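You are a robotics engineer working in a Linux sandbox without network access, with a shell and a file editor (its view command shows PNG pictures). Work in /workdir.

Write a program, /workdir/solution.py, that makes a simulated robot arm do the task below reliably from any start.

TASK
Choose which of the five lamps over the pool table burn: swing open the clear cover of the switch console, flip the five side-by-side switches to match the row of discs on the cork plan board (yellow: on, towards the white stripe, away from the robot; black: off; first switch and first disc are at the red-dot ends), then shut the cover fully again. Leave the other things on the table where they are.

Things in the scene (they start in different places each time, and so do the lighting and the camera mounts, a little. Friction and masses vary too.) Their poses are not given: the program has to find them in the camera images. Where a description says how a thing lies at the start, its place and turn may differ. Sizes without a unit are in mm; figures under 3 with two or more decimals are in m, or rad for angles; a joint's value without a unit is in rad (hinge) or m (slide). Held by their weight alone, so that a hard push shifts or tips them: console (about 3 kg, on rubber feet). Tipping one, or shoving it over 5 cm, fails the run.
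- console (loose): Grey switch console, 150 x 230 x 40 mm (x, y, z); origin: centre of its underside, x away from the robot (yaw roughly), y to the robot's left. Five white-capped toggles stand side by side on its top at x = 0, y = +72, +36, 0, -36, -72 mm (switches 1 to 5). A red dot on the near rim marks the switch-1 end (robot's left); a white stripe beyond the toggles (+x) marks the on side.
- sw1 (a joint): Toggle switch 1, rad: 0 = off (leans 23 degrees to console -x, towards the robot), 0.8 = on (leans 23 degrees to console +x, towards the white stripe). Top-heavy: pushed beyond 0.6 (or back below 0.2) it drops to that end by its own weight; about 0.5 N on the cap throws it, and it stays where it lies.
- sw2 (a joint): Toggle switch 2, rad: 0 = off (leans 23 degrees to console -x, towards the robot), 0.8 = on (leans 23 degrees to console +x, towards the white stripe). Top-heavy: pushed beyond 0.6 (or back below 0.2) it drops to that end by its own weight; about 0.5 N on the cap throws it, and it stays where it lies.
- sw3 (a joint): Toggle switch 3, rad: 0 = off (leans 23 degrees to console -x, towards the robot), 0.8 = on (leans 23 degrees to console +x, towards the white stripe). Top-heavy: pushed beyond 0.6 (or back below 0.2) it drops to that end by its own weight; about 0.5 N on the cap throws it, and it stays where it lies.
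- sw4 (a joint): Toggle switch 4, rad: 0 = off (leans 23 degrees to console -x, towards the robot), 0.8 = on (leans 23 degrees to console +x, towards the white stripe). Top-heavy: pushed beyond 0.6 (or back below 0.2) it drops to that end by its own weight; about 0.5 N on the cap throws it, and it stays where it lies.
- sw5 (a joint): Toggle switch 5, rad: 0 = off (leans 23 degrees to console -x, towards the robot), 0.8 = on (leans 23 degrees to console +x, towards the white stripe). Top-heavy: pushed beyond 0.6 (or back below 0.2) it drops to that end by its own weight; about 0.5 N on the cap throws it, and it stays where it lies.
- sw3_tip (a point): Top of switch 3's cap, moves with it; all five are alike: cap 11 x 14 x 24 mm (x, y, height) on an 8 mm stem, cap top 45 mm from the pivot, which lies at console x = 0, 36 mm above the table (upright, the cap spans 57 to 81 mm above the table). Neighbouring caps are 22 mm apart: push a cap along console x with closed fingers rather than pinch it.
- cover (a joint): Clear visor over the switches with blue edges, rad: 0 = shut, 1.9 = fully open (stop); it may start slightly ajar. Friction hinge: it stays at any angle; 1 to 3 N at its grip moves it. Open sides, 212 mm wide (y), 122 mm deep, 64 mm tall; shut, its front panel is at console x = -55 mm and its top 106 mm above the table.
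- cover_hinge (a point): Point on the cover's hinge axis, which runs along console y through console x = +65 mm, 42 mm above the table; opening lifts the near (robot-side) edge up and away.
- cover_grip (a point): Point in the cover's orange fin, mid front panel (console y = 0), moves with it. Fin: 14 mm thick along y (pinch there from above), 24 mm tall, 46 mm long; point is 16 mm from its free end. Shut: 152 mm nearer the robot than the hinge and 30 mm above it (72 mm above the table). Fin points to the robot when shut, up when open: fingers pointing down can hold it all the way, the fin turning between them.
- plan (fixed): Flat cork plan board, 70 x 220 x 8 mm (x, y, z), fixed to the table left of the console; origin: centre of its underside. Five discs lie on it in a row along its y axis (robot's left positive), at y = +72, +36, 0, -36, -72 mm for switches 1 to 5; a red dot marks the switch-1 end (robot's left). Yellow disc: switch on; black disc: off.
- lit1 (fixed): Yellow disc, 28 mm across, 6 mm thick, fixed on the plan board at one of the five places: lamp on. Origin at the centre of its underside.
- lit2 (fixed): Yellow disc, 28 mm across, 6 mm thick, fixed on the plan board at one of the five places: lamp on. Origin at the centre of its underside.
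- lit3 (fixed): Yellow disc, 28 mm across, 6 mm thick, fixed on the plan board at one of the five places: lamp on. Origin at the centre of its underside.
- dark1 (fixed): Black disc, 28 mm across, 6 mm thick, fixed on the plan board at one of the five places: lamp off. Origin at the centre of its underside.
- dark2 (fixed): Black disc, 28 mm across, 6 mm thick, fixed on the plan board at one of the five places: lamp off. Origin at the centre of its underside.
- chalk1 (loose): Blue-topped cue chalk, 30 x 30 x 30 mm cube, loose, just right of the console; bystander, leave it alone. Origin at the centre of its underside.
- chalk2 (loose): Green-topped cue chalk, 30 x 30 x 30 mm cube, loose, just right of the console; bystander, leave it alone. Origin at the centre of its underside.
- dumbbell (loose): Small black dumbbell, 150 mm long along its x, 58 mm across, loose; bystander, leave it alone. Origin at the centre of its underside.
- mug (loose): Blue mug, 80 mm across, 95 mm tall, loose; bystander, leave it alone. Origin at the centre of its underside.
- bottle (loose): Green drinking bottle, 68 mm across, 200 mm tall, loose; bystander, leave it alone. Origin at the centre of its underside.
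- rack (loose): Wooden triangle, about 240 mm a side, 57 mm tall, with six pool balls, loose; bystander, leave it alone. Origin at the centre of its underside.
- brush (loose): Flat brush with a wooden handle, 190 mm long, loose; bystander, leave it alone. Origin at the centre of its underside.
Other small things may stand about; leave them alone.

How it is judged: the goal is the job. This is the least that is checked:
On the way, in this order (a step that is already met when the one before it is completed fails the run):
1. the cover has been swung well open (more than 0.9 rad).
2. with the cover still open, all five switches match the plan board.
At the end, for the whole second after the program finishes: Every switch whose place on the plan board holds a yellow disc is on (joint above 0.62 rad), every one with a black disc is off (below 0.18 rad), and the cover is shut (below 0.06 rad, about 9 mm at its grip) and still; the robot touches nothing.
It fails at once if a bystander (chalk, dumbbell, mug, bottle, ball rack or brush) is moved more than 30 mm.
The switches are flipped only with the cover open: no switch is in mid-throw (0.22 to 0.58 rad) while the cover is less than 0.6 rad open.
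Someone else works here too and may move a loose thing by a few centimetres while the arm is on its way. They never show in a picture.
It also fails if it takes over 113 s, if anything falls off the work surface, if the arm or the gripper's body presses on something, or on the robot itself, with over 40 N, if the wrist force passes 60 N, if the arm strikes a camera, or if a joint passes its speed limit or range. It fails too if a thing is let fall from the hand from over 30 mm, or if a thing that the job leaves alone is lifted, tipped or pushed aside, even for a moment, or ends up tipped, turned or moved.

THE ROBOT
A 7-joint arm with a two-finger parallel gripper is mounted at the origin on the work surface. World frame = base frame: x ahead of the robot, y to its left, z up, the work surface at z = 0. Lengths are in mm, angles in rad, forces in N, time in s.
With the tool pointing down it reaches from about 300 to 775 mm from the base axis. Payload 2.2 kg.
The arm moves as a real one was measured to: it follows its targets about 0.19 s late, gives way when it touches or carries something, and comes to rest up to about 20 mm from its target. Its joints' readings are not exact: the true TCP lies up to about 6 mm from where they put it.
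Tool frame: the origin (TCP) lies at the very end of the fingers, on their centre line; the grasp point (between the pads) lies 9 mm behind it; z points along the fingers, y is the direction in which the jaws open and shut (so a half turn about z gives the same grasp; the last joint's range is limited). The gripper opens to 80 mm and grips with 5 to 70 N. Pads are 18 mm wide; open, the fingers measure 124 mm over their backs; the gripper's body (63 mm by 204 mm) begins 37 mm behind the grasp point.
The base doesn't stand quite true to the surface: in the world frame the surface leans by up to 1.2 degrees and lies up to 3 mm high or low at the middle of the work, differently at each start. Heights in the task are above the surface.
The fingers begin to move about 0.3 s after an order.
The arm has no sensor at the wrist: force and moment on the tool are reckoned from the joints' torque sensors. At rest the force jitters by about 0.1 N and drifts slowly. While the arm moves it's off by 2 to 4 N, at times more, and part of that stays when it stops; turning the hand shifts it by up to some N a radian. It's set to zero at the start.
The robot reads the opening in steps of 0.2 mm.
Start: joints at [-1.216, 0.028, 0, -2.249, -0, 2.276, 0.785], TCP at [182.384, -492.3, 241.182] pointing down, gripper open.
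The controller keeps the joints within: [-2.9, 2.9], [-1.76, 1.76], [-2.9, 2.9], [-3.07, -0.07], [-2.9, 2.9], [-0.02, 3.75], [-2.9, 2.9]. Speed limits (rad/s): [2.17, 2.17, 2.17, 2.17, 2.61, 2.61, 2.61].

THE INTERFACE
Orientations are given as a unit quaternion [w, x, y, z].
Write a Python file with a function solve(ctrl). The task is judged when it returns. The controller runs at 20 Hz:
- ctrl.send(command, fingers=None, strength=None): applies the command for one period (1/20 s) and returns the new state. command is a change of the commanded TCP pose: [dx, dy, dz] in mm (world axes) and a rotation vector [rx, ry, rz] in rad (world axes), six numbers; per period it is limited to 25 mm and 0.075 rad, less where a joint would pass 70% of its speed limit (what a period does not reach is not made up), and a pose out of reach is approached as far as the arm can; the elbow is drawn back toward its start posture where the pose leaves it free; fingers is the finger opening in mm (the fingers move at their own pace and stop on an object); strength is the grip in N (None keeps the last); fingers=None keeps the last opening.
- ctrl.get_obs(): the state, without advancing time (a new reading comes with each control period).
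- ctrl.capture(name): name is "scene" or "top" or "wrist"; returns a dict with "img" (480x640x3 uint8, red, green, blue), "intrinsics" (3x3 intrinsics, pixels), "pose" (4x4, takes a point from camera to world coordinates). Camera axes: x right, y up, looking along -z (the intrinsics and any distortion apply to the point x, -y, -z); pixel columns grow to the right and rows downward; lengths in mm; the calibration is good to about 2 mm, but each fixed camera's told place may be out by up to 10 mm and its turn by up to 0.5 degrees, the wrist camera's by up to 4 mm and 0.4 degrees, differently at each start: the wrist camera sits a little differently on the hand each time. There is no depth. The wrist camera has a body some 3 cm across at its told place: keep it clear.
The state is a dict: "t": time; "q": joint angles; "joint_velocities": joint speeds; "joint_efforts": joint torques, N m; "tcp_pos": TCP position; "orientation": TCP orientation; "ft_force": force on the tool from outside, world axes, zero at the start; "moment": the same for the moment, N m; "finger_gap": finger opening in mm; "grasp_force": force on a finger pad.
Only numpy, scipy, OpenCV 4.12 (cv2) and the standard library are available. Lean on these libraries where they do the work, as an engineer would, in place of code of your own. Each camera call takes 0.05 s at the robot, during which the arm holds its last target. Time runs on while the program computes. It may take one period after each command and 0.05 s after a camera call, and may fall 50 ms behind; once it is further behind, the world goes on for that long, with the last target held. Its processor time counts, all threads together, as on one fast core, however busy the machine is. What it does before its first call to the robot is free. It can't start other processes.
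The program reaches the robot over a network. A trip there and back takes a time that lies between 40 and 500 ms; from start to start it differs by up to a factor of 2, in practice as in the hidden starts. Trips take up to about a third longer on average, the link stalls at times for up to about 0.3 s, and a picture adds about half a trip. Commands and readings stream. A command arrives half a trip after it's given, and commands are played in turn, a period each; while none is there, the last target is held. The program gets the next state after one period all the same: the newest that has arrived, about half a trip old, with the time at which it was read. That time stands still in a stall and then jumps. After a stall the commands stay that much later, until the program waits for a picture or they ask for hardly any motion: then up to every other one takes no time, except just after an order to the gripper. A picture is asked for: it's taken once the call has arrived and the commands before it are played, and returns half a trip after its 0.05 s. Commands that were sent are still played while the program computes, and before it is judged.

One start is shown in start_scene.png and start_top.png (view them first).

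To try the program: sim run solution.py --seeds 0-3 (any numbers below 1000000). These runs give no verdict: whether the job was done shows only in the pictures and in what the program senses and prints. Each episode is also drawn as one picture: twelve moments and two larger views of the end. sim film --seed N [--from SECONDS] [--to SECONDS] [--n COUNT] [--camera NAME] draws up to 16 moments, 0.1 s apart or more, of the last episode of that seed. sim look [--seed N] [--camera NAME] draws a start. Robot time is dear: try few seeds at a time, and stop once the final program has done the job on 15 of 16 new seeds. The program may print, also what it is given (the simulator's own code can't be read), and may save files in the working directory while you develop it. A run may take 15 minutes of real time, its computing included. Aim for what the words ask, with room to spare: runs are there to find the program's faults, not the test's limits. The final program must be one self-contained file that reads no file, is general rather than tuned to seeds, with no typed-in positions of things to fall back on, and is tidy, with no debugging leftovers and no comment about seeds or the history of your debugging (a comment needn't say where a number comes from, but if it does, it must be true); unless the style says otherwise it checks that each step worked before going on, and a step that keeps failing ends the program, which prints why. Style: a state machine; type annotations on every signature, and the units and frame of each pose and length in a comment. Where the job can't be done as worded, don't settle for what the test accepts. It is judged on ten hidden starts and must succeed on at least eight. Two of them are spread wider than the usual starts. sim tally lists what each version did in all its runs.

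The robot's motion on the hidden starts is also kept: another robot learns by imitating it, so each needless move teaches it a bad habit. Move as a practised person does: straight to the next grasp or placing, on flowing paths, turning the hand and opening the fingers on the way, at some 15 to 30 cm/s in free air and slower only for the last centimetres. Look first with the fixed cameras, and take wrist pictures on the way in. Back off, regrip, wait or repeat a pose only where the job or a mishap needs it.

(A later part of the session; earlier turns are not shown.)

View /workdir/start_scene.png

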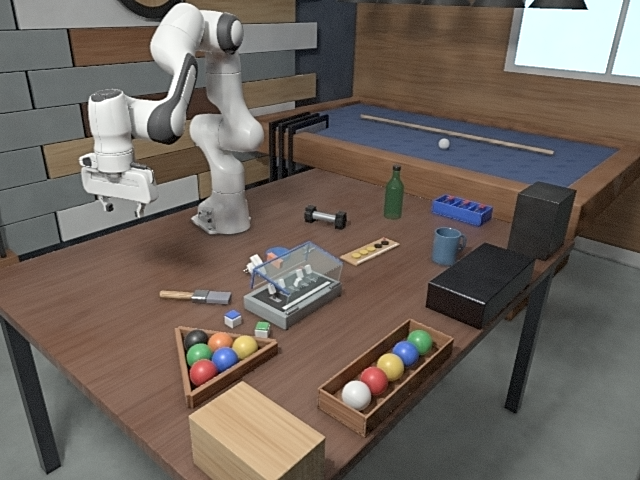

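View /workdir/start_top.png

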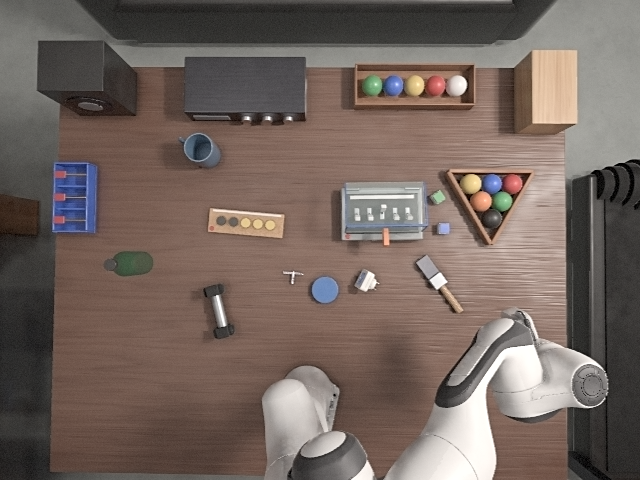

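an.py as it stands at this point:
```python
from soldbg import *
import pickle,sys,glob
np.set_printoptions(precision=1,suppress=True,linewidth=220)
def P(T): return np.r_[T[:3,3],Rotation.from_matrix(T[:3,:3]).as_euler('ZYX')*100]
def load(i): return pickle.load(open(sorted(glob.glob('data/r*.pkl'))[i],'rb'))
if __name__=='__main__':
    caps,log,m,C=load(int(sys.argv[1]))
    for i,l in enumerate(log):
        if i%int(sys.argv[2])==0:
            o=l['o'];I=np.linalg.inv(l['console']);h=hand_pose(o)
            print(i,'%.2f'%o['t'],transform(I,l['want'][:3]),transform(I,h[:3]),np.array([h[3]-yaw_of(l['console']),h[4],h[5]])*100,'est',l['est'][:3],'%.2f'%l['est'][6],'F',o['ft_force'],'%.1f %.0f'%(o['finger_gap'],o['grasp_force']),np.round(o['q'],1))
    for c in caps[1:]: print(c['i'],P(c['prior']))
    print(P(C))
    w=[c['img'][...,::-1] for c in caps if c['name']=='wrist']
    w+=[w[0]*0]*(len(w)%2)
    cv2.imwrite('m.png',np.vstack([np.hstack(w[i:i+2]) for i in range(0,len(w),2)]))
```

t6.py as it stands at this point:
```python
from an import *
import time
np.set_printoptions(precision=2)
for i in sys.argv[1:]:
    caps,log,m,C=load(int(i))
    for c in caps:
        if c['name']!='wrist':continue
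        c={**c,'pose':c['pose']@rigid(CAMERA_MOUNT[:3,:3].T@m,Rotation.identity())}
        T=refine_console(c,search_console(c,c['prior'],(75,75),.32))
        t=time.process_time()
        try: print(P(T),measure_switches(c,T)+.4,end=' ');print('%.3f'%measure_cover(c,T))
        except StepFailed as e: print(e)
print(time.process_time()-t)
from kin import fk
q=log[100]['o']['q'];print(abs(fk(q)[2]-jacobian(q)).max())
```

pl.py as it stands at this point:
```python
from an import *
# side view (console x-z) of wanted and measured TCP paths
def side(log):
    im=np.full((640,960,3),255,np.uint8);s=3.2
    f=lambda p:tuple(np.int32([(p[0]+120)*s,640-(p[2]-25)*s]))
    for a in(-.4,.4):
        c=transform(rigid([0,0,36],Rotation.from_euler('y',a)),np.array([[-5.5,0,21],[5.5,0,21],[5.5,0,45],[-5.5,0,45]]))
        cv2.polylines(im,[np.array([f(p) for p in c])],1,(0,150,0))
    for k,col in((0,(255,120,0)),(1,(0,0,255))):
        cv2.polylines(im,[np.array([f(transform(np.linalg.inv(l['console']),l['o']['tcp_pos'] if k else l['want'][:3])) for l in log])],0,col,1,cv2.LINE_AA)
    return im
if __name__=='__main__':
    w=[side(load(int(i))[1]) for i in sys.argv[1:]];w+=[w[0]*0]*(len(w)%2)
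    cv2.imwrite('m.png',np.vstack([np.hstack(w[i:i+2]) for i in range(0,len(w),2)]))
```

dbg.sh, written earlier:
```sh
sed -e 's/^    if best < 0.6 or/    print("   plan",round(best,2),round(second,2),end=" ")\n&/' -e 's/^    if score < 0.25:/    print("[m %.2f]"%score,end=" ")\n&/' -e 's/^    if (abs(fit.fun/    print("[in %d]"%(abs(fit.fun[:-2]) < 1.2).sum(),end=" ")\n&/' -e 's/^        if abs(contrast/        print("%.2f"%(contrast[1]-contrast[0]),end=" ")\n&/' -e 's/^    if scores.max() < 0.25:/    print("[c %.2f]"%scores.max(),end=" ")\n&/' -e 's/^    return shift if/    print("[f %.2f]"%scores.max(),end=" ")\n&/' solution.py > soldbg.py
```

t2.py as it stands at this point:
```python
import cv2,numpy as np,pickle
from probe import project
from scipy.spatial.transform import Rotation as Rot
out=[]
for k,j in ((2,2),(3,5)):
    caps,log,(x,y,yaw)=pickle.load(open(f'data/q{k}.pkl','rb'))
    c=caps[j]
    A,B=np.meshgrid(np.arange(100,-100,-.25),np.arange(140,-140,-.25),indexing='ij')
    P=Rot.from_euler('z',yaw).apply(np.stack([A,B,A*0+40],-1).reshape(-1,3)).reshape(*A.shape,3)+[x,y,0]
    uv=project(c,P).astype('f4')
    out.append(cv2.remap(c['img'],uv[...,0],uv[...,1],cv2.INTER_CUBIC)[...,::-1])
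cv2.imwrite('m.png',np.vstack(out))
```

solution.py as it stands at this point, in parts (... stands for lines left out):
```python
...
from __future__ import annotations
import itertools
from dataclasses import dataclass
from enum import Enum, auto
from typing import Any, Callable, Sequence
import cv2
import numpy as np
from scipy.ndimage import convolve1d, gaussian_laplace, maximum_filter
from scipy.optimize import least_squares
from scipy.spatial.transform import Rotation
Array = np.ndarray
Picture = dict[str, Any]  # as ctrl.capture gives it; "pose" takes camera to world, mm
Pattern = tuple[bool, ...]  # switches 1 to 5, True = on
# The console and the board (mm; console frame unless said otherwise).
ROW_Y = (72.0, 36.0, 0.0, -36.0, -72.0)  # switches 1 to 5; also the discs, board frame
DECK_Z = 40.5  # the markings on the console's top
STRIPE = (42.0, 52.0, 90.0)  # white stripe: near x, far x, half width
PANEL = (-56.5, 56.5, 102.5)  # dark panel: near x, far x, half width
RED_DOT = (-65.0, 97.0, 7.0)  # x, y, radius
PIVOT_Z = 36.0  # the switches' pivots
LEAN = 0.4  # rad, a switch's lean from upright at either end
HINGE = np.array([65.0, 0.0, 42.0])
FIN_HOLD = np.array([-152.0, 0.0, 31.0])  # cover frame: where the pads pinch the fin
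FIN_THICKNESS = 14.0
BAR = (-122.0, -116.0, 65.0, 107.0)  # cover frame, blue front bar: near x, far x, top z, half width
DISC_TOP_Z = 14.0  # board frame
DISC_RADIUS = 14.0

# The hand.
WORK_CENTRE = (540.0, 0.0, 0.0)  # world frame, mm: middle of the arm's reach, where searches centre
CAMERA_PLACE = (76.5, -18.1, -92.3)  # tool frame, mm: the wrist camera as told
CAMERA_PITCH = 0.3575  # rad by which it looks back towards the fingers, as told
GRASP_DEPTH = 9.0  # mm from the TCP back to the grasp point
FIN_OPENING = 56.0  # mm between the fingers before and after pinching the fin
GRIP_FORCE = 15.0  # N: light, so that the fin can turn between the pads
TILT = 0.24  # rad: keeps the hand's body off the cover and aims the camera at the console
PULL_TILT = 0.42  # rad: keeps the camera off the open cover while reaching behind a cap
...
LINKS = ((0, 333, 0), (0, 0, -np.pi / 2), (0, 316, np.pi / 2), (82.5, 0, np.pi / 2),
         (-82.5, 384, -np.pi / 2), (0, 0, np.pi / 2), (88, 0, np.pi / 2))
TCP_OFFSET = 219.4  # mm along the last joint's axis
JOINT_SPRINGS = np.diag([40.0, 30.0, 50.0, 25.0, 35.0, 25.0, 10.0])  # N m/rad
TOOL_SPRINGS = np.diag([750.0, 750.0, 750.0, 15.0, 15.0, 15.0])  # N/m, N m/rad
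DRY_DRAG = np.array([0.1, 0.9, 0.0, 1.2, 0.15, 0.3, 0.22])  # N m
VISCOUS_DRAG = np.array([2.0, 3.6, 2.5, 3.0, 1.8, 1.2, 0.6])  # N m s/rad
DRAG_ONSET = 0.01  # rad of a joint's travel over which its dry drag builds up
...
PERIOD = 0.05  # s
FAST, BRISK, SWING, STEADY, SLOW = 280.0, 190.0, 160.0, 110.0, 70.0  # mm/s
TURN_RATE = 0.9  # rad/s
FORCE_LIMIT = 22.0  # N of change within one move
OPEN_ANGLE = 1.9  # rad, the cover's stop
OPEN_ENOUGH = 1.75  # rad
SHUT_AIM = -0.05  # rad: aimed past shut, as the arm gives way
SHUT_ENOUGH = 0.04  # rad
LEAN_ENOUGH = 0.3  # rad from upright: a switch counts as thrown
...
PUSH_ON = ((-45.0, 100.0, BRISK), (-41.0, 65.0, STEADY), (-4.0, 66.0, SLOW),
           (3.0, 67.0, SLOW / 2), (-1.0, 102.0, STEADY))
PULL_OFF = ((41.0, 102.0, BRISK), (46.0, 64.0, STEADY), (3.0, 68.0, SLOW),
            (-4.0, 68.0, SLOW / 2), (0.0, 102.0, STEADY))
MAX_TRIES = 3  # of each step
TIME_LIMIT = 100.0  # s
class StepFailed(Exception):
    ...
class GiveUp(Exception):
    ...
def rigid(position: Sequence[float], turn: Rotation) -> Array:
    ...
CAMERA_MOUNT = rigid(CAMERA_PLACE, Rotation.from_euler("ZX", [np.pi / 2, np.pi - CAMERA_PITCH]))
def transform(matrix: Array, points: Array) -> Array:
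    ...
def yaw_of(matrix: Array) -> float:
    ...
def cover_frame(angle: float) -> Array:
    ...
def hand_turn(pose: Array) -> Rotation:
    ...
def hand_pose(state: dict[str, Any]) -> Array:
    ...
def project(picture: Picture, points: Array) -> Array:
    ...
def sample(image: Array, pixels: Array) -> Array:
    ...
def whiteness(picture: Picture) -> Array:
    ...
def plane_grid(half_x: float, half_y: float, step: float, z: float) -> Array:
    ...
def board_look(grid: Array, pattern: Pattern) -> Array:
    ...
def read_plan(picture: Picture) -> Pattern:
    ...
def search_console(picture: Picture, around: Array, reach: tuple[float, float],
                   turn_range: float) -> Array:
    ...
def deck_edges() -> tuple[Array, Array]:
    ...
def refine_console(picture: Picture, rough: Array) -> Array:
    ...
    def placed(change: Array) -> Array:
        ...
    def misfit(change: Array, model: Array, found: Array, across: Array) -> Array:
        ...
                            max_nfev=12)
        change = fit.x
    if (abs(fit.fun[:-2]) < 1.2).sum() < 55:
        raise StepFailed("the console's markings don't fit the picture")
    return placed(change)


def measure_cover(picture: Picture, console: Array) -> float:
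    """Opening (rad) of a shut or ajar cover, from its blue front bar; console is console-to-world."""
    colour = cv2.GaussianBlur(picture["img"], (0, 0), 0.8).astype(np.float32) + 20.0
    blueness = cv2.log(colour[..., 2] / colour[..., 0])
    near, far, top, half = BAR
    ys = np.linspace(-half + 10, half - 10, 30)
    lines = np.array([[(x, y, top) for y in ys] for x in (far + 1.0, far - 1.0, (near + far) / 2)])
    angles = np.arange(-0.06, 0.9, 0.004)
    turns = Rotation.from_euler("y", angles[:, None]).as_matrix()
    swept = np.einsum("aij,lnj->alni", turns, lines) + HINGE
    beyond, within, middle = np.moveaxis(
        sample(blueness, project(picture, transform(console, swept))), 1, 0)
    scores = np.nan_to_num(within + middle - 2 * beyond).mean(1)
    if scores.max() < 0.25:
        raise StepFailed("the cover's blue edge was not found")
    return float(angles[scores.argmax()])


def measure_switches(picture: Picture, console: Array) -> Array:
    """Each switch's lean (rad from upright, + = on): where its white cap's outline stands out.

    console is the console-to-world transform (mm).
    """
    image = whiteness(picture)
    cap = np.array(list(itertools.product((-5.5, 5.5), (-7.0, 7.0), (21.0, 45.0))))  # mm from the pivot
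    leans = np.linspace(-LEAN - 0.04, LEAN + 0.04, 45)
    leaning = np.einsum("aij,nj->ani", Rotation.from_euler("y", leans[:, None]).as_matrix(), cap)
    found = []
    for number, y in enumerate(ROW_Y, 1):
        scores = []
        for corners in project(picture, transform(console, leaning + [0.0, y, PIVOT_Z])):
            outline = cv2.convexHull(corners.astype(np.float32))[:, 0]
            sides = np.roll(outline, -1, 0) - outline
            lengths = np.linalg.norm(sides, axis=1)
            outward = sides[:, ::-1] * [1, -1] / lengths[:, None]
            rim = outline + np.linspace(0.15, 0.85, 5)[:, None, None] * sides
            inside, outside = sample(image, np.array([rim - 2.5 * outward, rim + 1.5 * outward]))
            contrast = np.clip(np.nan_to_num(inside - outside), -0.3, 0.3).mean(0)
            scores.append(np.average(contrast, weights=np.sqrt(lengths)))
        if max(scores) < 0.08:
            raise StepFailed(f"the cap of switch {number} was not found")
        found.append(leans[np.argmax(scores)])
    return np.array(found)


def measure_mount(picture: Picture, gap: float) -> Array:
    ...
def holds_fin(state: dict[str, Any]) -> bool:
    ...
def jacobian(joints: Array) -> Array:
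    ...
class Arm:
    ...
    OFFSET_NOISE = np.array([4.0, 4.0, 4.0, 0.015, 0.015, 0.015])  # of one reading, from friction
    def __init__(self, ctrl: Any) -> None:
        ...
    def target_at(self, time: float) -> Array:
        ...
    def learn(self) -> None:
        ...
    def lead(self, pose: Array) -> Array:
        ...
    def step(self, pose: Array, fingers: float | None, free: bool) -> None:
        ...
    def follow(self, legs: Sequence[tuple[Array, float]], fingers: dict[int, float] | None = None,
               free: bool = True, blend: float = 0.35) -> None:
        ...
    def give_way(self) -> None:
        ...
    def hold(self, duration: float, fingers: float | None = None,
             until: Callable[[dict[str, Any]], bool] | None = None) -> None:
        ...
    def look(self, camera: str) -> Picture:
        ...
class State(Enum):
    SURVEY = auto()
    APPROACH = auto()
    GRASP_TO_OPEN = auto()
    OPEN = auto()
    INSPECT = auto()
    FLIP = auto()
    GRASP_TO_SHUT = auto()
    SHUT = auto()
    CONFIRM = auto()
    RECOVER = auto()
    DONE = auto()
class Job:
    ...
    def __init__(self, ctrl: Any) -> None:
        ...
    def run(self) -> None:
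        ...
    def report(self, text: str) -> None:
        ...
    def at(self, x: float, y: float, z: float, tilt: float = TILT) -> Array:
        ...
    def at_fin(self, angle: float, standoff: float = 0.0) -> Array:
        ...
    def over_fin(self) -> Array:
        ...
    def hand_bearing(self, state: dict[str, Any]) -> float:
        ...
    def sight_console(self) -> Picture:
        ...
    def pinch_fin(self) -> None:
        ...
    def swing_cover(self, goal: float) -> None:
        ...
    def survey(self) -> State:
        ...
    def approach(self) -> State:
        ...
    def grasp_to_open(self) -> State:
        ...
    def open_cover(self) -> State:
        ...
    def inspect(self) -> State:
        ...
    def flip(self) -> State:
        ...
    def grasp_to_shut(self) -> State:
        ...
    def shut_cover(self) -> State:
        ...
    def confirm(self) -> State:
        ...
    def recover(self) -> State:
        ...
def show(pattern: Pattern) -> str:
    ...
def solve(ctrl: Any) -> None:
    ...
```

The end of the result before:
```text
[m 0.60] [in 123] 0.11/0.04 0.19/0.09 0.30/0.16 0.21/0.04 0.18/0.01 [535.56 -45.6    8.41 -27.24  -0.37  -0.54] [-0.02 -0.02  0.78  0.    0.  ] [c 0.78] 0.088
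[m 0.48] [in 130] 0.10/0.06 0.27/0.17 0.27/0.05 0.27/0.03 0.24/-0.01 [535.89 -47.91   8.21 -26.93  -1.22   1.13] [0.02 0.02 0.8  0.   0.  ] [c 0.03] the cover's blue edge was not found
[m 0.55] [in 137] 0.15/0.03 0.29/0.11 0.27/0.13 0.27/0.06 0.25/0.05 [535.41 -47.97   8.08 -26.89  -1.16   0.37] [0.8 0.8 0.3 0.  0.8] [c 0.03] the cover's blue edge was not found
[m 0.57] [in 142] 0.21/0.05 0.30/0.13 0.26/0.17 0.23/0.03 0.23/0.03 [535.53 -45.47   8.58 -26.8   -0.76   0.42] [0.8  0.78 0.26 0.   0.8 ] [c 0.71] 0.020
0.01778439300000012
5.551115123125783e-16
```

```bash
cd /workdir; cat > ov.py <<'E'
from an import *
def overlay(c,m,k=3):
    c={**c,'pose':c['pose']@rigid(CAMERA_MOUNT[:3,:3].T@m,Rotation.identity())}
    T=refine_console(c,search_console(c,c['prior'],(75,75),.32));L=measure_switches(c,T)
    im=cv2.resize(c['img'][...,::-1],None,fx=k,fy=k,interpolation=cv2.INTER_CUBIC)
    f=lambda P:np.int32(np.round((project(c,transform(T,np.array(P,float)))+.5)*k-.5))
    cap=np.array(list(itertools.product((-5.5,5.5),(-7.,7.),(21.,45.))))
    for y,l in zip(ROW_Y,L):
        cv2.polylines(im,[cv2.convexHull(f(transform(rigid([0,y,36],Rotation.from_euler('y',l)),cap)))],1,(0,0,255))
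        cv2.polylines(im,[f([[-17,y-6,40.5],[17,y-6,40.5],[17,y+6,40.5],[-17,y+6,40.5]])],1,(0,255,0))
    for p in f(deck_edges()[0]): cv2.circle(im,tuple(p),1,(0,255,255),-1)
    try:
        a=measure_cover(c,T);F=cover_frame(a)
        cv2.polylines(im,[f(transform(F,np.array([[BAR[0],-107,65],[BAR[1],-107,65],[BAR[1],107,65],[BAR[0],107,65]])))],1,(0,0,255))
        cv2.polylines(im,[cv2.convexHull(f(transform(F,np.array(list(itertools.product((-168,-122),(-7,7),(18,42)))))))],1,(0,255,0))
    except StepFailed: pass
    return im
if __name__=='__main__':
    caps,log,m,C=load(int(sys.argv[1]))
    cv2.imwrite('m.png',np.vstack([overlay(caps[2],m)[450:1350],overlay(caps[-1],m)[100:1200]]))
E
python3 ov.py -1
```

View /workdir/m.png

```text
[m 0.48] [in 130] 0.10/0.06 0.27/0.17 0.27/0.05 0.27/0.03 0.24/-0.01 [c 0.03] [m 0.57] [in 142] 0.21/0.05 0.30/0.13 0.26/0.17 0.23/0.03 0.23/0.03 [c 0.71]
```

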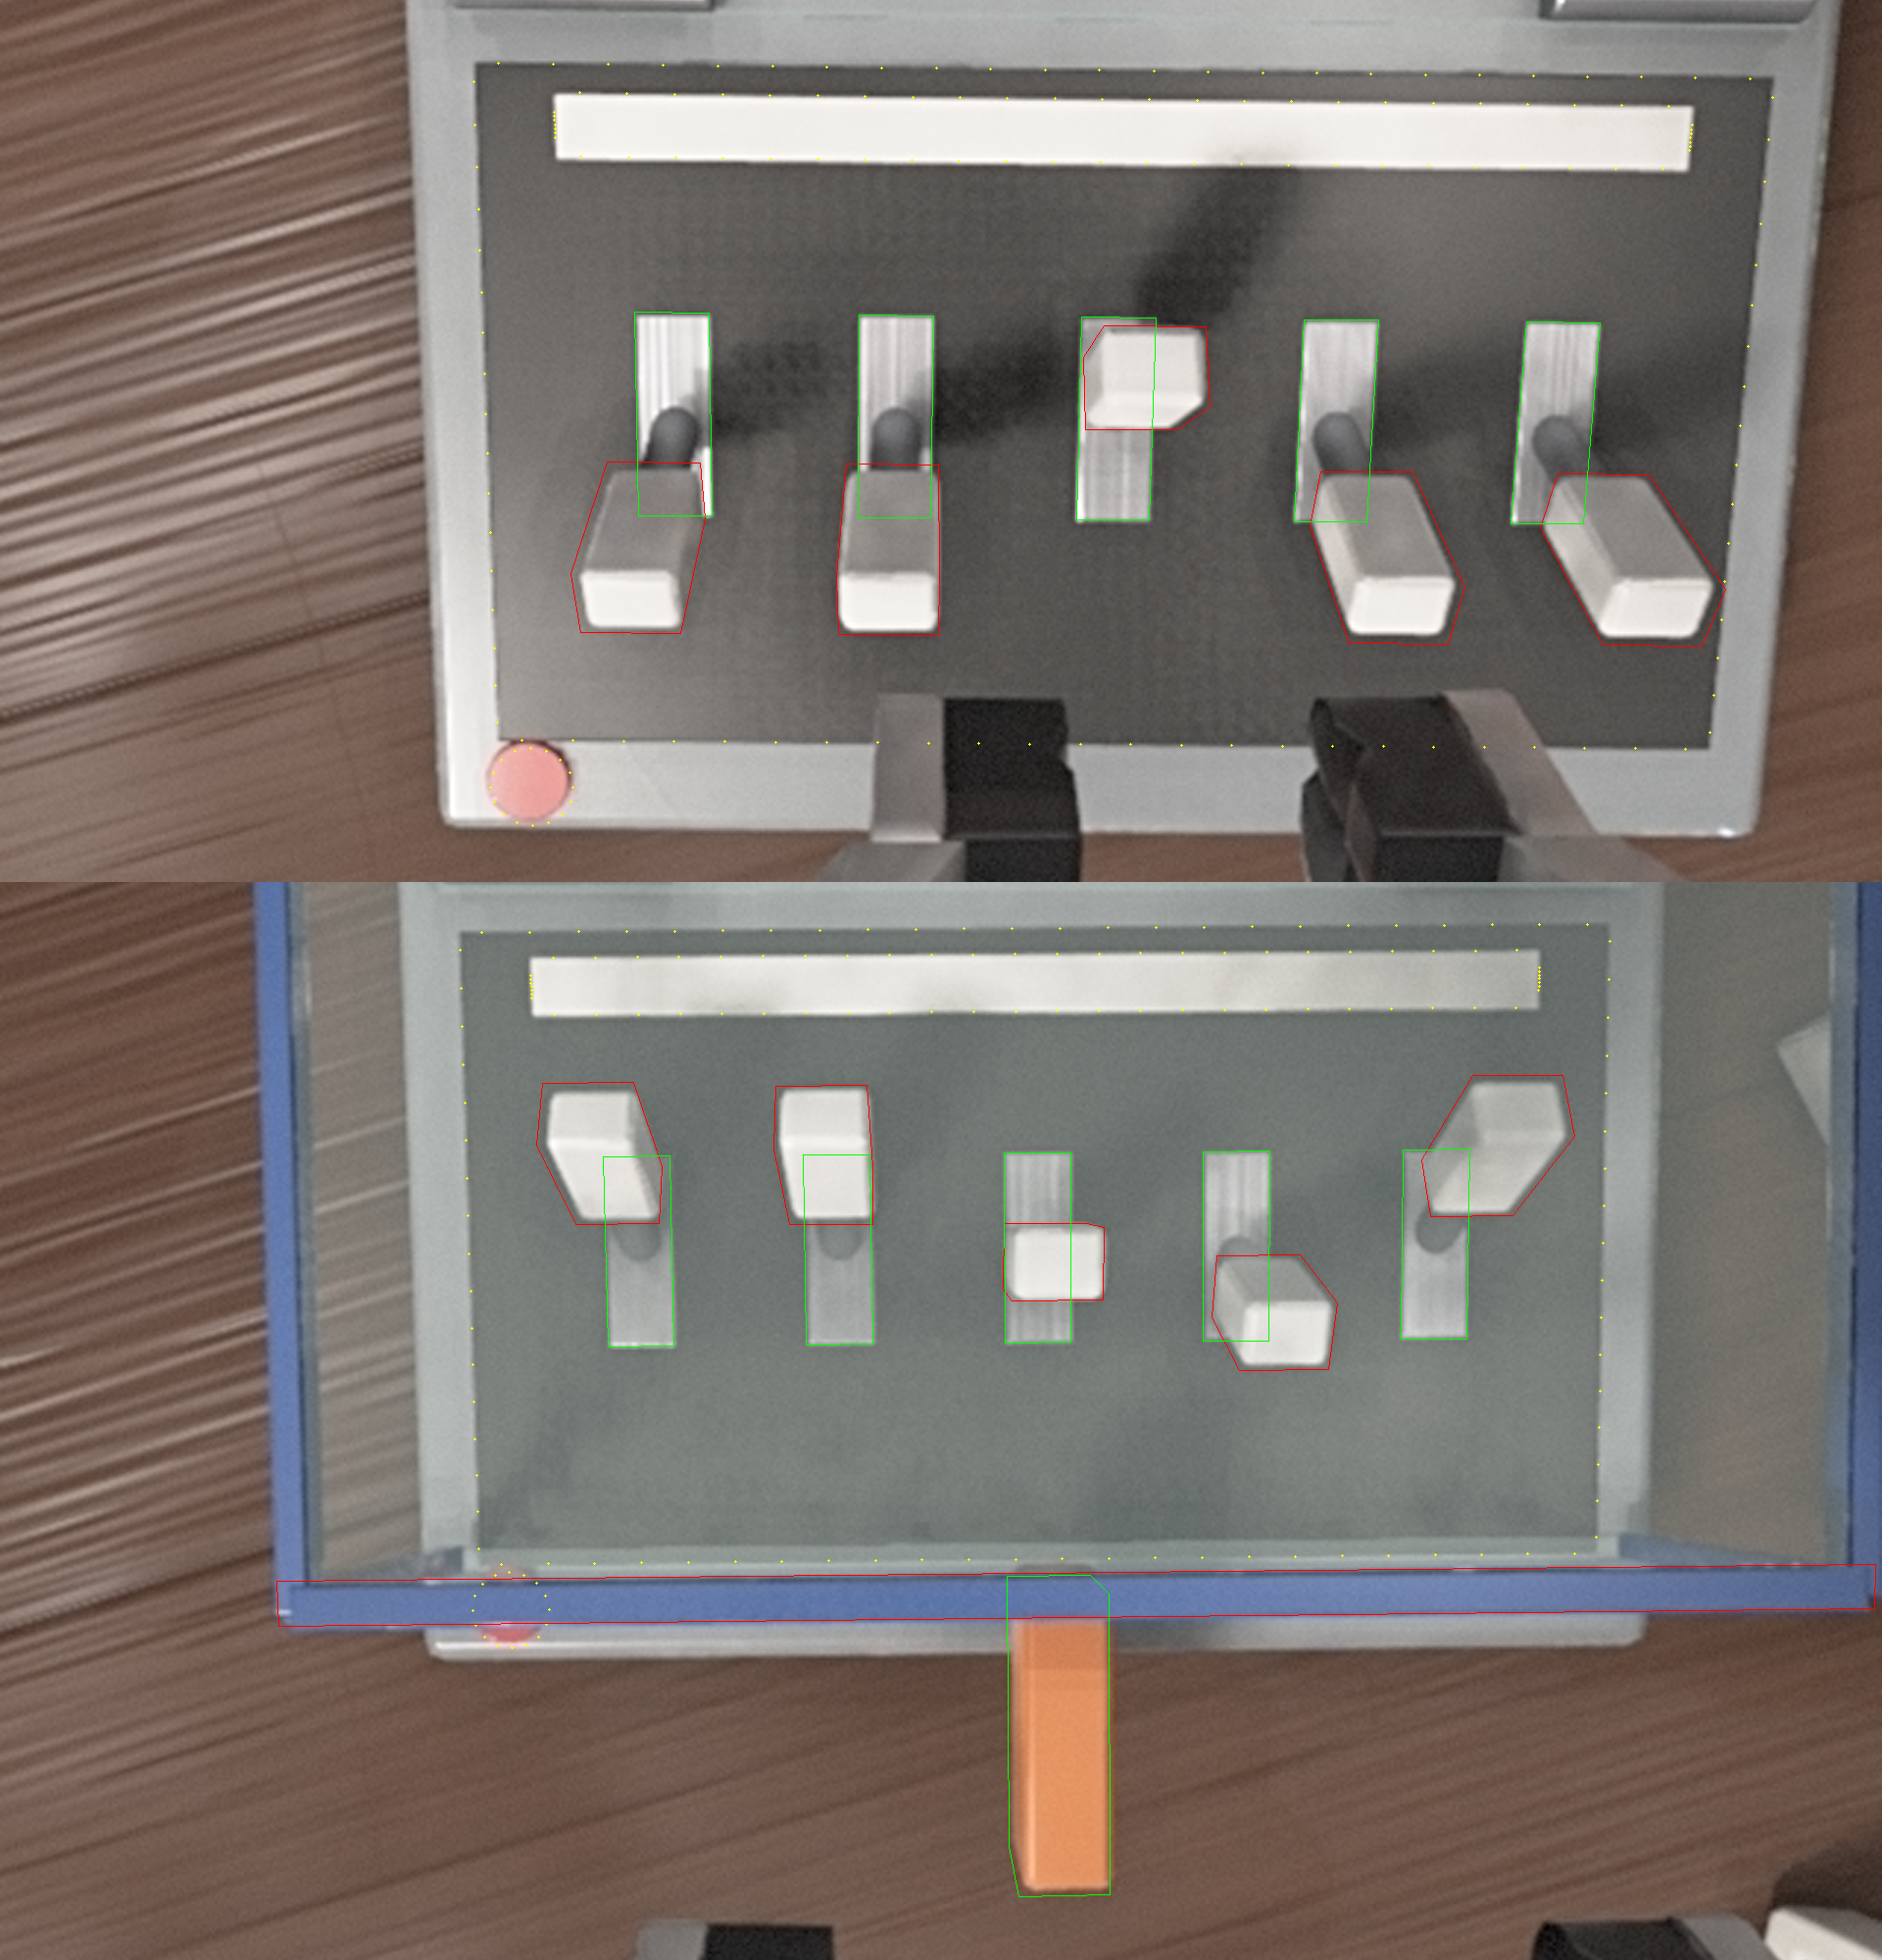

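```bash
cd /workdir; python3 - <<'E'
s=open('solution.py').read()
def rep(a,b):
    global s
    assert a in s,a
    s=s.replace(a,b)
rep("    cap = np.array(list(itertools.product((-5.5, 5.5), (-7.0, 7.0), (21.0, 45.0))))  # mm from the pivot\n","    cap = np.array(list(itertools.product(*CAP)))\n")
rep("rim - 2.5 * outward, rim + 1.5 * outward","rim - 2.0 * outward, rim + 2.0 * outward")
rep("LEAN = 0.4 ","CAP = ((-5.1, 5.1), (-6.6, 6.6), (21.4, 44.4))  # upright cap less its bevel, from the pivot: x, y, z\nLEAN = 0.4 ")
a=s.index("BAR = ");b=s.index("DISC_TOP_Z =")
s=s[:a]+"BAR = ((-123.0, -117.0), (-97.0, 97.0), (61.0, 65.0))  # cover frame, blue front bar's middle: x, y, z\n"+s[b:]
a=s.index("def measure_cover");b=s.index("    if scores.max() < 0.25")
s=s[:a]+'''def measure_cover(picture: Picture, console: Array) -> float:
    """The cover's opening (rad), from its blue front bar, which runs across a wrist picture.

    console is the console-to-world transform (mm).
    """
    colour = cv2.GaussianBlur(picture["img"], (0, 0), 0.8).astype(np.float32) + 20.0
    blueness = cv2.log(colour[..., 2] / colour[..., 0])
    edges = np.array([[(x, y, z) for y in np.linspace(*BAR[1], 30)] for x in BAR[0] for z in BAR[2]])
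    angles = np.arange(-0.04, OPEN_ANGLE + 0.04, 0.004)
    turns = Rotation.from_euler("y", angles[:, None]).as_matrix()
    pixels = project(picture, transform(console, np.einsum("aij,enj->eani", turns, edges) + HINGE))
    scores = np.zeros(len(angles))
    for outermost, outward in ((np.argmin, (0.0, -1.5)), (np.argmax, (0.0, 1.5))):
        rim = np.take_along_axis(pixels, outermost(pixels[..., 1:], axis=0, keepdims=True), 0)[0]
        scores += np.nan_to_num(sample(blueness, rim - outward) - sample(blueness, rim + outward)).mean(1)
'''+s[b:]
open('solution.py','w').write(s)
E
for z in 63.0 61.0 59.0; do sed -i -E "s/\([0-9.]+, 65.0\)\)/($z, 65.0))/" solution.py; sh dbg.sh; echo $z; python3 t6.py -1|head -4; python3 - <<'E'
from soldbg import *
import pickle
for k in (2,3):
    caps,log,(x,y,yaw)=pickle.load(open(f'data/q{k}.pkl','rb'))
    for c in caps:
        if c['name']=='wrist':
            T=refine_console(c,search_console(c,rigid([x,y,0],Rotation.from_euler('z',yaw)),(75,75),.32));print('%.3f'%measure_cover(c,T),end=' ')
    print()
E
done
```

```text
63.0
[m 0.60] [in 123] 0.14/0.05 0.22/0.09 0.29/0.16 0.21/0.03 0.19/0.01 [535.56 -45.6    8.41 -27.24  -0.37  -0.54] [-0.02 -0.02  0.78  0.    0.  ] [c 0.49] 0.100
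[m 0.48] [in 130] 0.17/0.06 0.27/0.17 0.26/0.03 0.29/0.02 0.30/0.03 [535.89 -47.91   8.21 -26.93  -1.22   1.13] [ 0.    0.04  0.8   0.   -0.02] [c 0.07] the cover's blue edge was not found
[m 0.55] [in 137] 0.21/0.02 0.29/0.09 0.27/0.12 0.27/0.08 0.26/0.04 [535.41 -47.97   8.08 -26.89  -1.16   0.37] [ 0.8   0.8   0.28 -0.02  0.78] [c 0.08] the cover's blue edge was not found
[m 0.57] [in 142] 0.28/0.07 0.30/0.14 0.27/0.16 0.24/0.03 0.27/0.04 [535.53 -45.47   8.58 -26.8   -0.76   0.42] [0.8  0.8  0.24 0.   0.8 ] [c 0.54] 0.032
[m 0.45] [in 143] [c 0.48] 0.120 [m 0.44] [in 147] [c 0.48] 0.112 [m 0.53] [in 146] [c 0.45] 0.112 [m 0.39] [in 145] [c 0.52] 0.116 [m 0.43] [in 137] [c 0.41] 0.128 
[m 0.46] [in 148] [c 0.41] 0.256 [m 0.46] [in 147] [c 0.41] 0.256 [m 0.47] [in 146] [c 0.36] 0.252 [m 0.36] [in 125] [c 0.34] 0.264 [m 0.45] [in 132] [c 0.35] 0.264 
61.0
[m 0.60] [in 123] 0.14/0.05 0.22/0.09 0.29/0.16 0.21/0.03 0.19/0.01 [535.56 -45.6    8.41 -27.24  -0.37  -0.54] [-0.02 -0.02  0.78  0.    0.  ] [c 0.48] 0.100
[m 0.48] [in 130] 0.17/0.06 0.27/0.17 0.26/0.03 0.29/0.02 0.30/0.03 [535.89 -47.91   8.21 -26.93  -1.22   1.13] [ 0.    0.04  0.8   0.   -0.02] [c 0.07] the cover's blue edge was not found
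[m 0.55] [in 137] 0.21/0.02 0.29/0.09 0.27/0.12 0.27/0.08 0.26/0.04 [535.41 -47.97   8.08 -26.89  -1.16   0.37] [ 0.8   0.8   0.28 -0.02  0.78] [c 0.07] the cover's blue edge was not found
[m 0.57] [in 142] 0.28/0.07 0.30/0.14 0.27/0.16 0.24/0.03 0.27/0.04 [535.53 -45.47   8.58 -26.8   -0.76   0.42] [0.8  0.8  0.24 0.   0.8 ] [c 0.53] 0.028
[m 0.45] [in 143] [c 0.47] 0.120 [m 0.44] [in 147] [c 0.47] 0.116 [m 0.53] [in 146] [c 0.44] 0.112 [m 0.39] [in 145] [c 0.51] 0.112 [m 0.43] [in 137] [c 0.42] 0.120 
[m 0.46] [in 148] [c 0.42] 0.260 [m 0.46] [in 147] [c 0.40] 0.260 [m 0.47] [in 146] [c 0.46] 0.256 [m 0.36] [in 125] [c 0.32] 0.264 [m 0.45] [in 132] [c 0.34] 0.264 
59.0
[m 0.60] [in 123] 0.14/0.05 0.22/0.09 0.29/0.16 0.21/0.03 0.19/0.01 [535.56 -45.6    8.41 -27.24  -0.37  -0.54] [-0.02 -0.02  0.78  0.    0.  ] [c 0.48] 0.100
[m 0.48] [in 130] 0.17/0.06 0.27/0.17 0.26/0.03 0.29/0.02 0.30/0.03 [535.89 -47.91   8.21 -26.93  -1.22   1.13] [ 0.    0.04  0.8   0.   -0.02] [c 0.06] the cover's blue edge was not found
[m 0.55] [in 137] 0.21/0.02 0.29/0.09 0.27/0.12 0.27/0.08 0.26/0.04 [535.41 -47.97   8.08 -26.89  -1.16   0.37] [ 0.8   0.8   0.28 -0.02  0.78] [c 0.07] the cover's blue edge was not found
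[m 0.57] [in 142] 0.28/0.07 0.30/0.14 0.27/0.16 0.24/0.03 0.27/0.04 [535.53 -45.47   8.58 -26.8   -0.76   0.42] [0.8  0.8  0.24 0.   0.8 ] [c 0.51] 0.028
[m 0.45] [in 143] [c 0.44] 0.120 [m 0.44] [in 147] [c 0.45] 0.116 [m 0.53] [in 146] [c 0.37] 0.112 [m 0.39] [in 145] [c 0.50] 0.112 [m 0.43] [in 137] [c 0.42] 0.116 
[m 0.46] [in 148] [c 0.36] 0.260 [m 0.46] [in 147] [c 0.34] 0.260 [m 0.47] [in 146] [c 0.34] 0.260 [m 0.36] [in 125] [c 0.30] 0.264 [m 0.45] [in 132] [c 0.32] 0.264
```

```bash
cd /workdir; sed -i -E "s/^BAR = .*\)\)  #/BAR = ((-121.5, -115.0), (-97.0, 97.0), (61.0, 65.0))  #/; s/    if scores.max\(\) < 0.25:/    if scores.max() < 0.16:/" solution.py; sed -i 's/scores.max() < 0.25/scores.max() < 0.16/' dbg.sh; sh dbg.sh; cat solution.py wrap.py > dev.py; sim run dev.py --seeds 0-3; python3 pl.py -4 -3 -2 -1
```

View /workdir/m.png

```text
seed 0: ran (25.3 s, 0.23 s of it while the program computed)
  peaks (forces smoothed over 0.04 s; joint_speed as a share of its limit): {'wrist_N': 7.18, 'joint_speed': 0.52}
  printed:
      0.2 s  plan on on off off on
      3.3 s  cover found 0.08 rad open
      8.8 s  cover opened to 1.90 rad
      9.1 s  switch angles 0.00 0.00 0.80 0.00 0.00
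     17.5 s  switch angles 0.80 0.80 0.02 -0.02 0.78
     23.9 s  cover seen at -0.012 rad
     23.9 s  done: the switches match the plan and the cover is shut
    mount [ 1.  -1.4  0.6] delay 0.49909101506139286
    data/r1799224148155557840.pkl
seed 1: ran (22.5 s, 0.27 s of it while the program computed)
  peaks (forces smoothed over 0.04 s; joint_speed as a share of its limit): {'wrist_N': 5.76, 'joint_speed': 0.49}
  printed:
      0.2 s  plan on off on off on
      3.7 s  cover found 0.24 rad open
      9.0 s  cover opened to 1.90 rad
      9.4 s  switch angles 0.00 0.02 0.82 0.00 0.00
     14.8 s  switch angles 0.82 0.00 0.82 0.00 0.80
     21.0 s  cover seen at -0.016 rad
     21.0 s  done: the switches match the plan and the cover is shut
    mount [0.6 2.6 0.4] delay 0.42178792805928367
    data/r1799224145153120853.pkl
seed 2: ran (22.2 s, 0.22 s of it while the program computed)
  peaks (forces smoothed over 0.04 s; joint_speed as a share of its limit): {'wrist_N': 6.93, 'joint_speed': 0.51}
  printed:
      0.2 s  plan on off on off on
      3.2 s  cover found -0.03 rad open
      8.9 s  cover opened to 1.90 rad
      9.3 s  switch angles 0.00 0.02 0.82 0.02 0.02
     14.6 s  switch angles 0.82 0.00 0.80 0.02 0.80
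     20.8 s  cover seen at 0.004 rad
     20.8 s  done: the switches match the plan and the cover is shut
    mount [ 2.  -0.4 -0.6] delay 0.4734327190696043
    data/r1799224146667717326.pkl
seed 3: ran (24.15 s, 0.24 s of it while the program computed)
  peaks (forces smoothed over 0.04 s; joint_speed as a share of its limit): {'wrist_N': 6.21, 'joint_speed': 0.47}
  printed:
      0.2 s  plan on on off on off
      3.0 s  cover found 0.32 rad open
      8.1 s  cover opened to 1.90 rad
      8.4 s  switch angles 0.00 0.02 0.80 0.02 0.00
     16.7 s  switch angles 0.82 0.80 0.04 0.80 0.00
     22.7 s  cover seen at -0.020 rad
     22.7 s  done: the switches match the plan and the cover is shut
    mount [-1.2 -0.2  1. ] delay 0.32369361922792256
    data/r1799224146891268176.pkl
seed 0 drawn, picture: /workdir/pics/film_9_0.png
seed 1 drawn, picture: /workdir/pics/film_9_1.png
seed 2 drawn, picture: /workdir/pics/film_9_2.png
seed 3 drawn, picture: /workdir/pics/film_9_3.png
4 run
```

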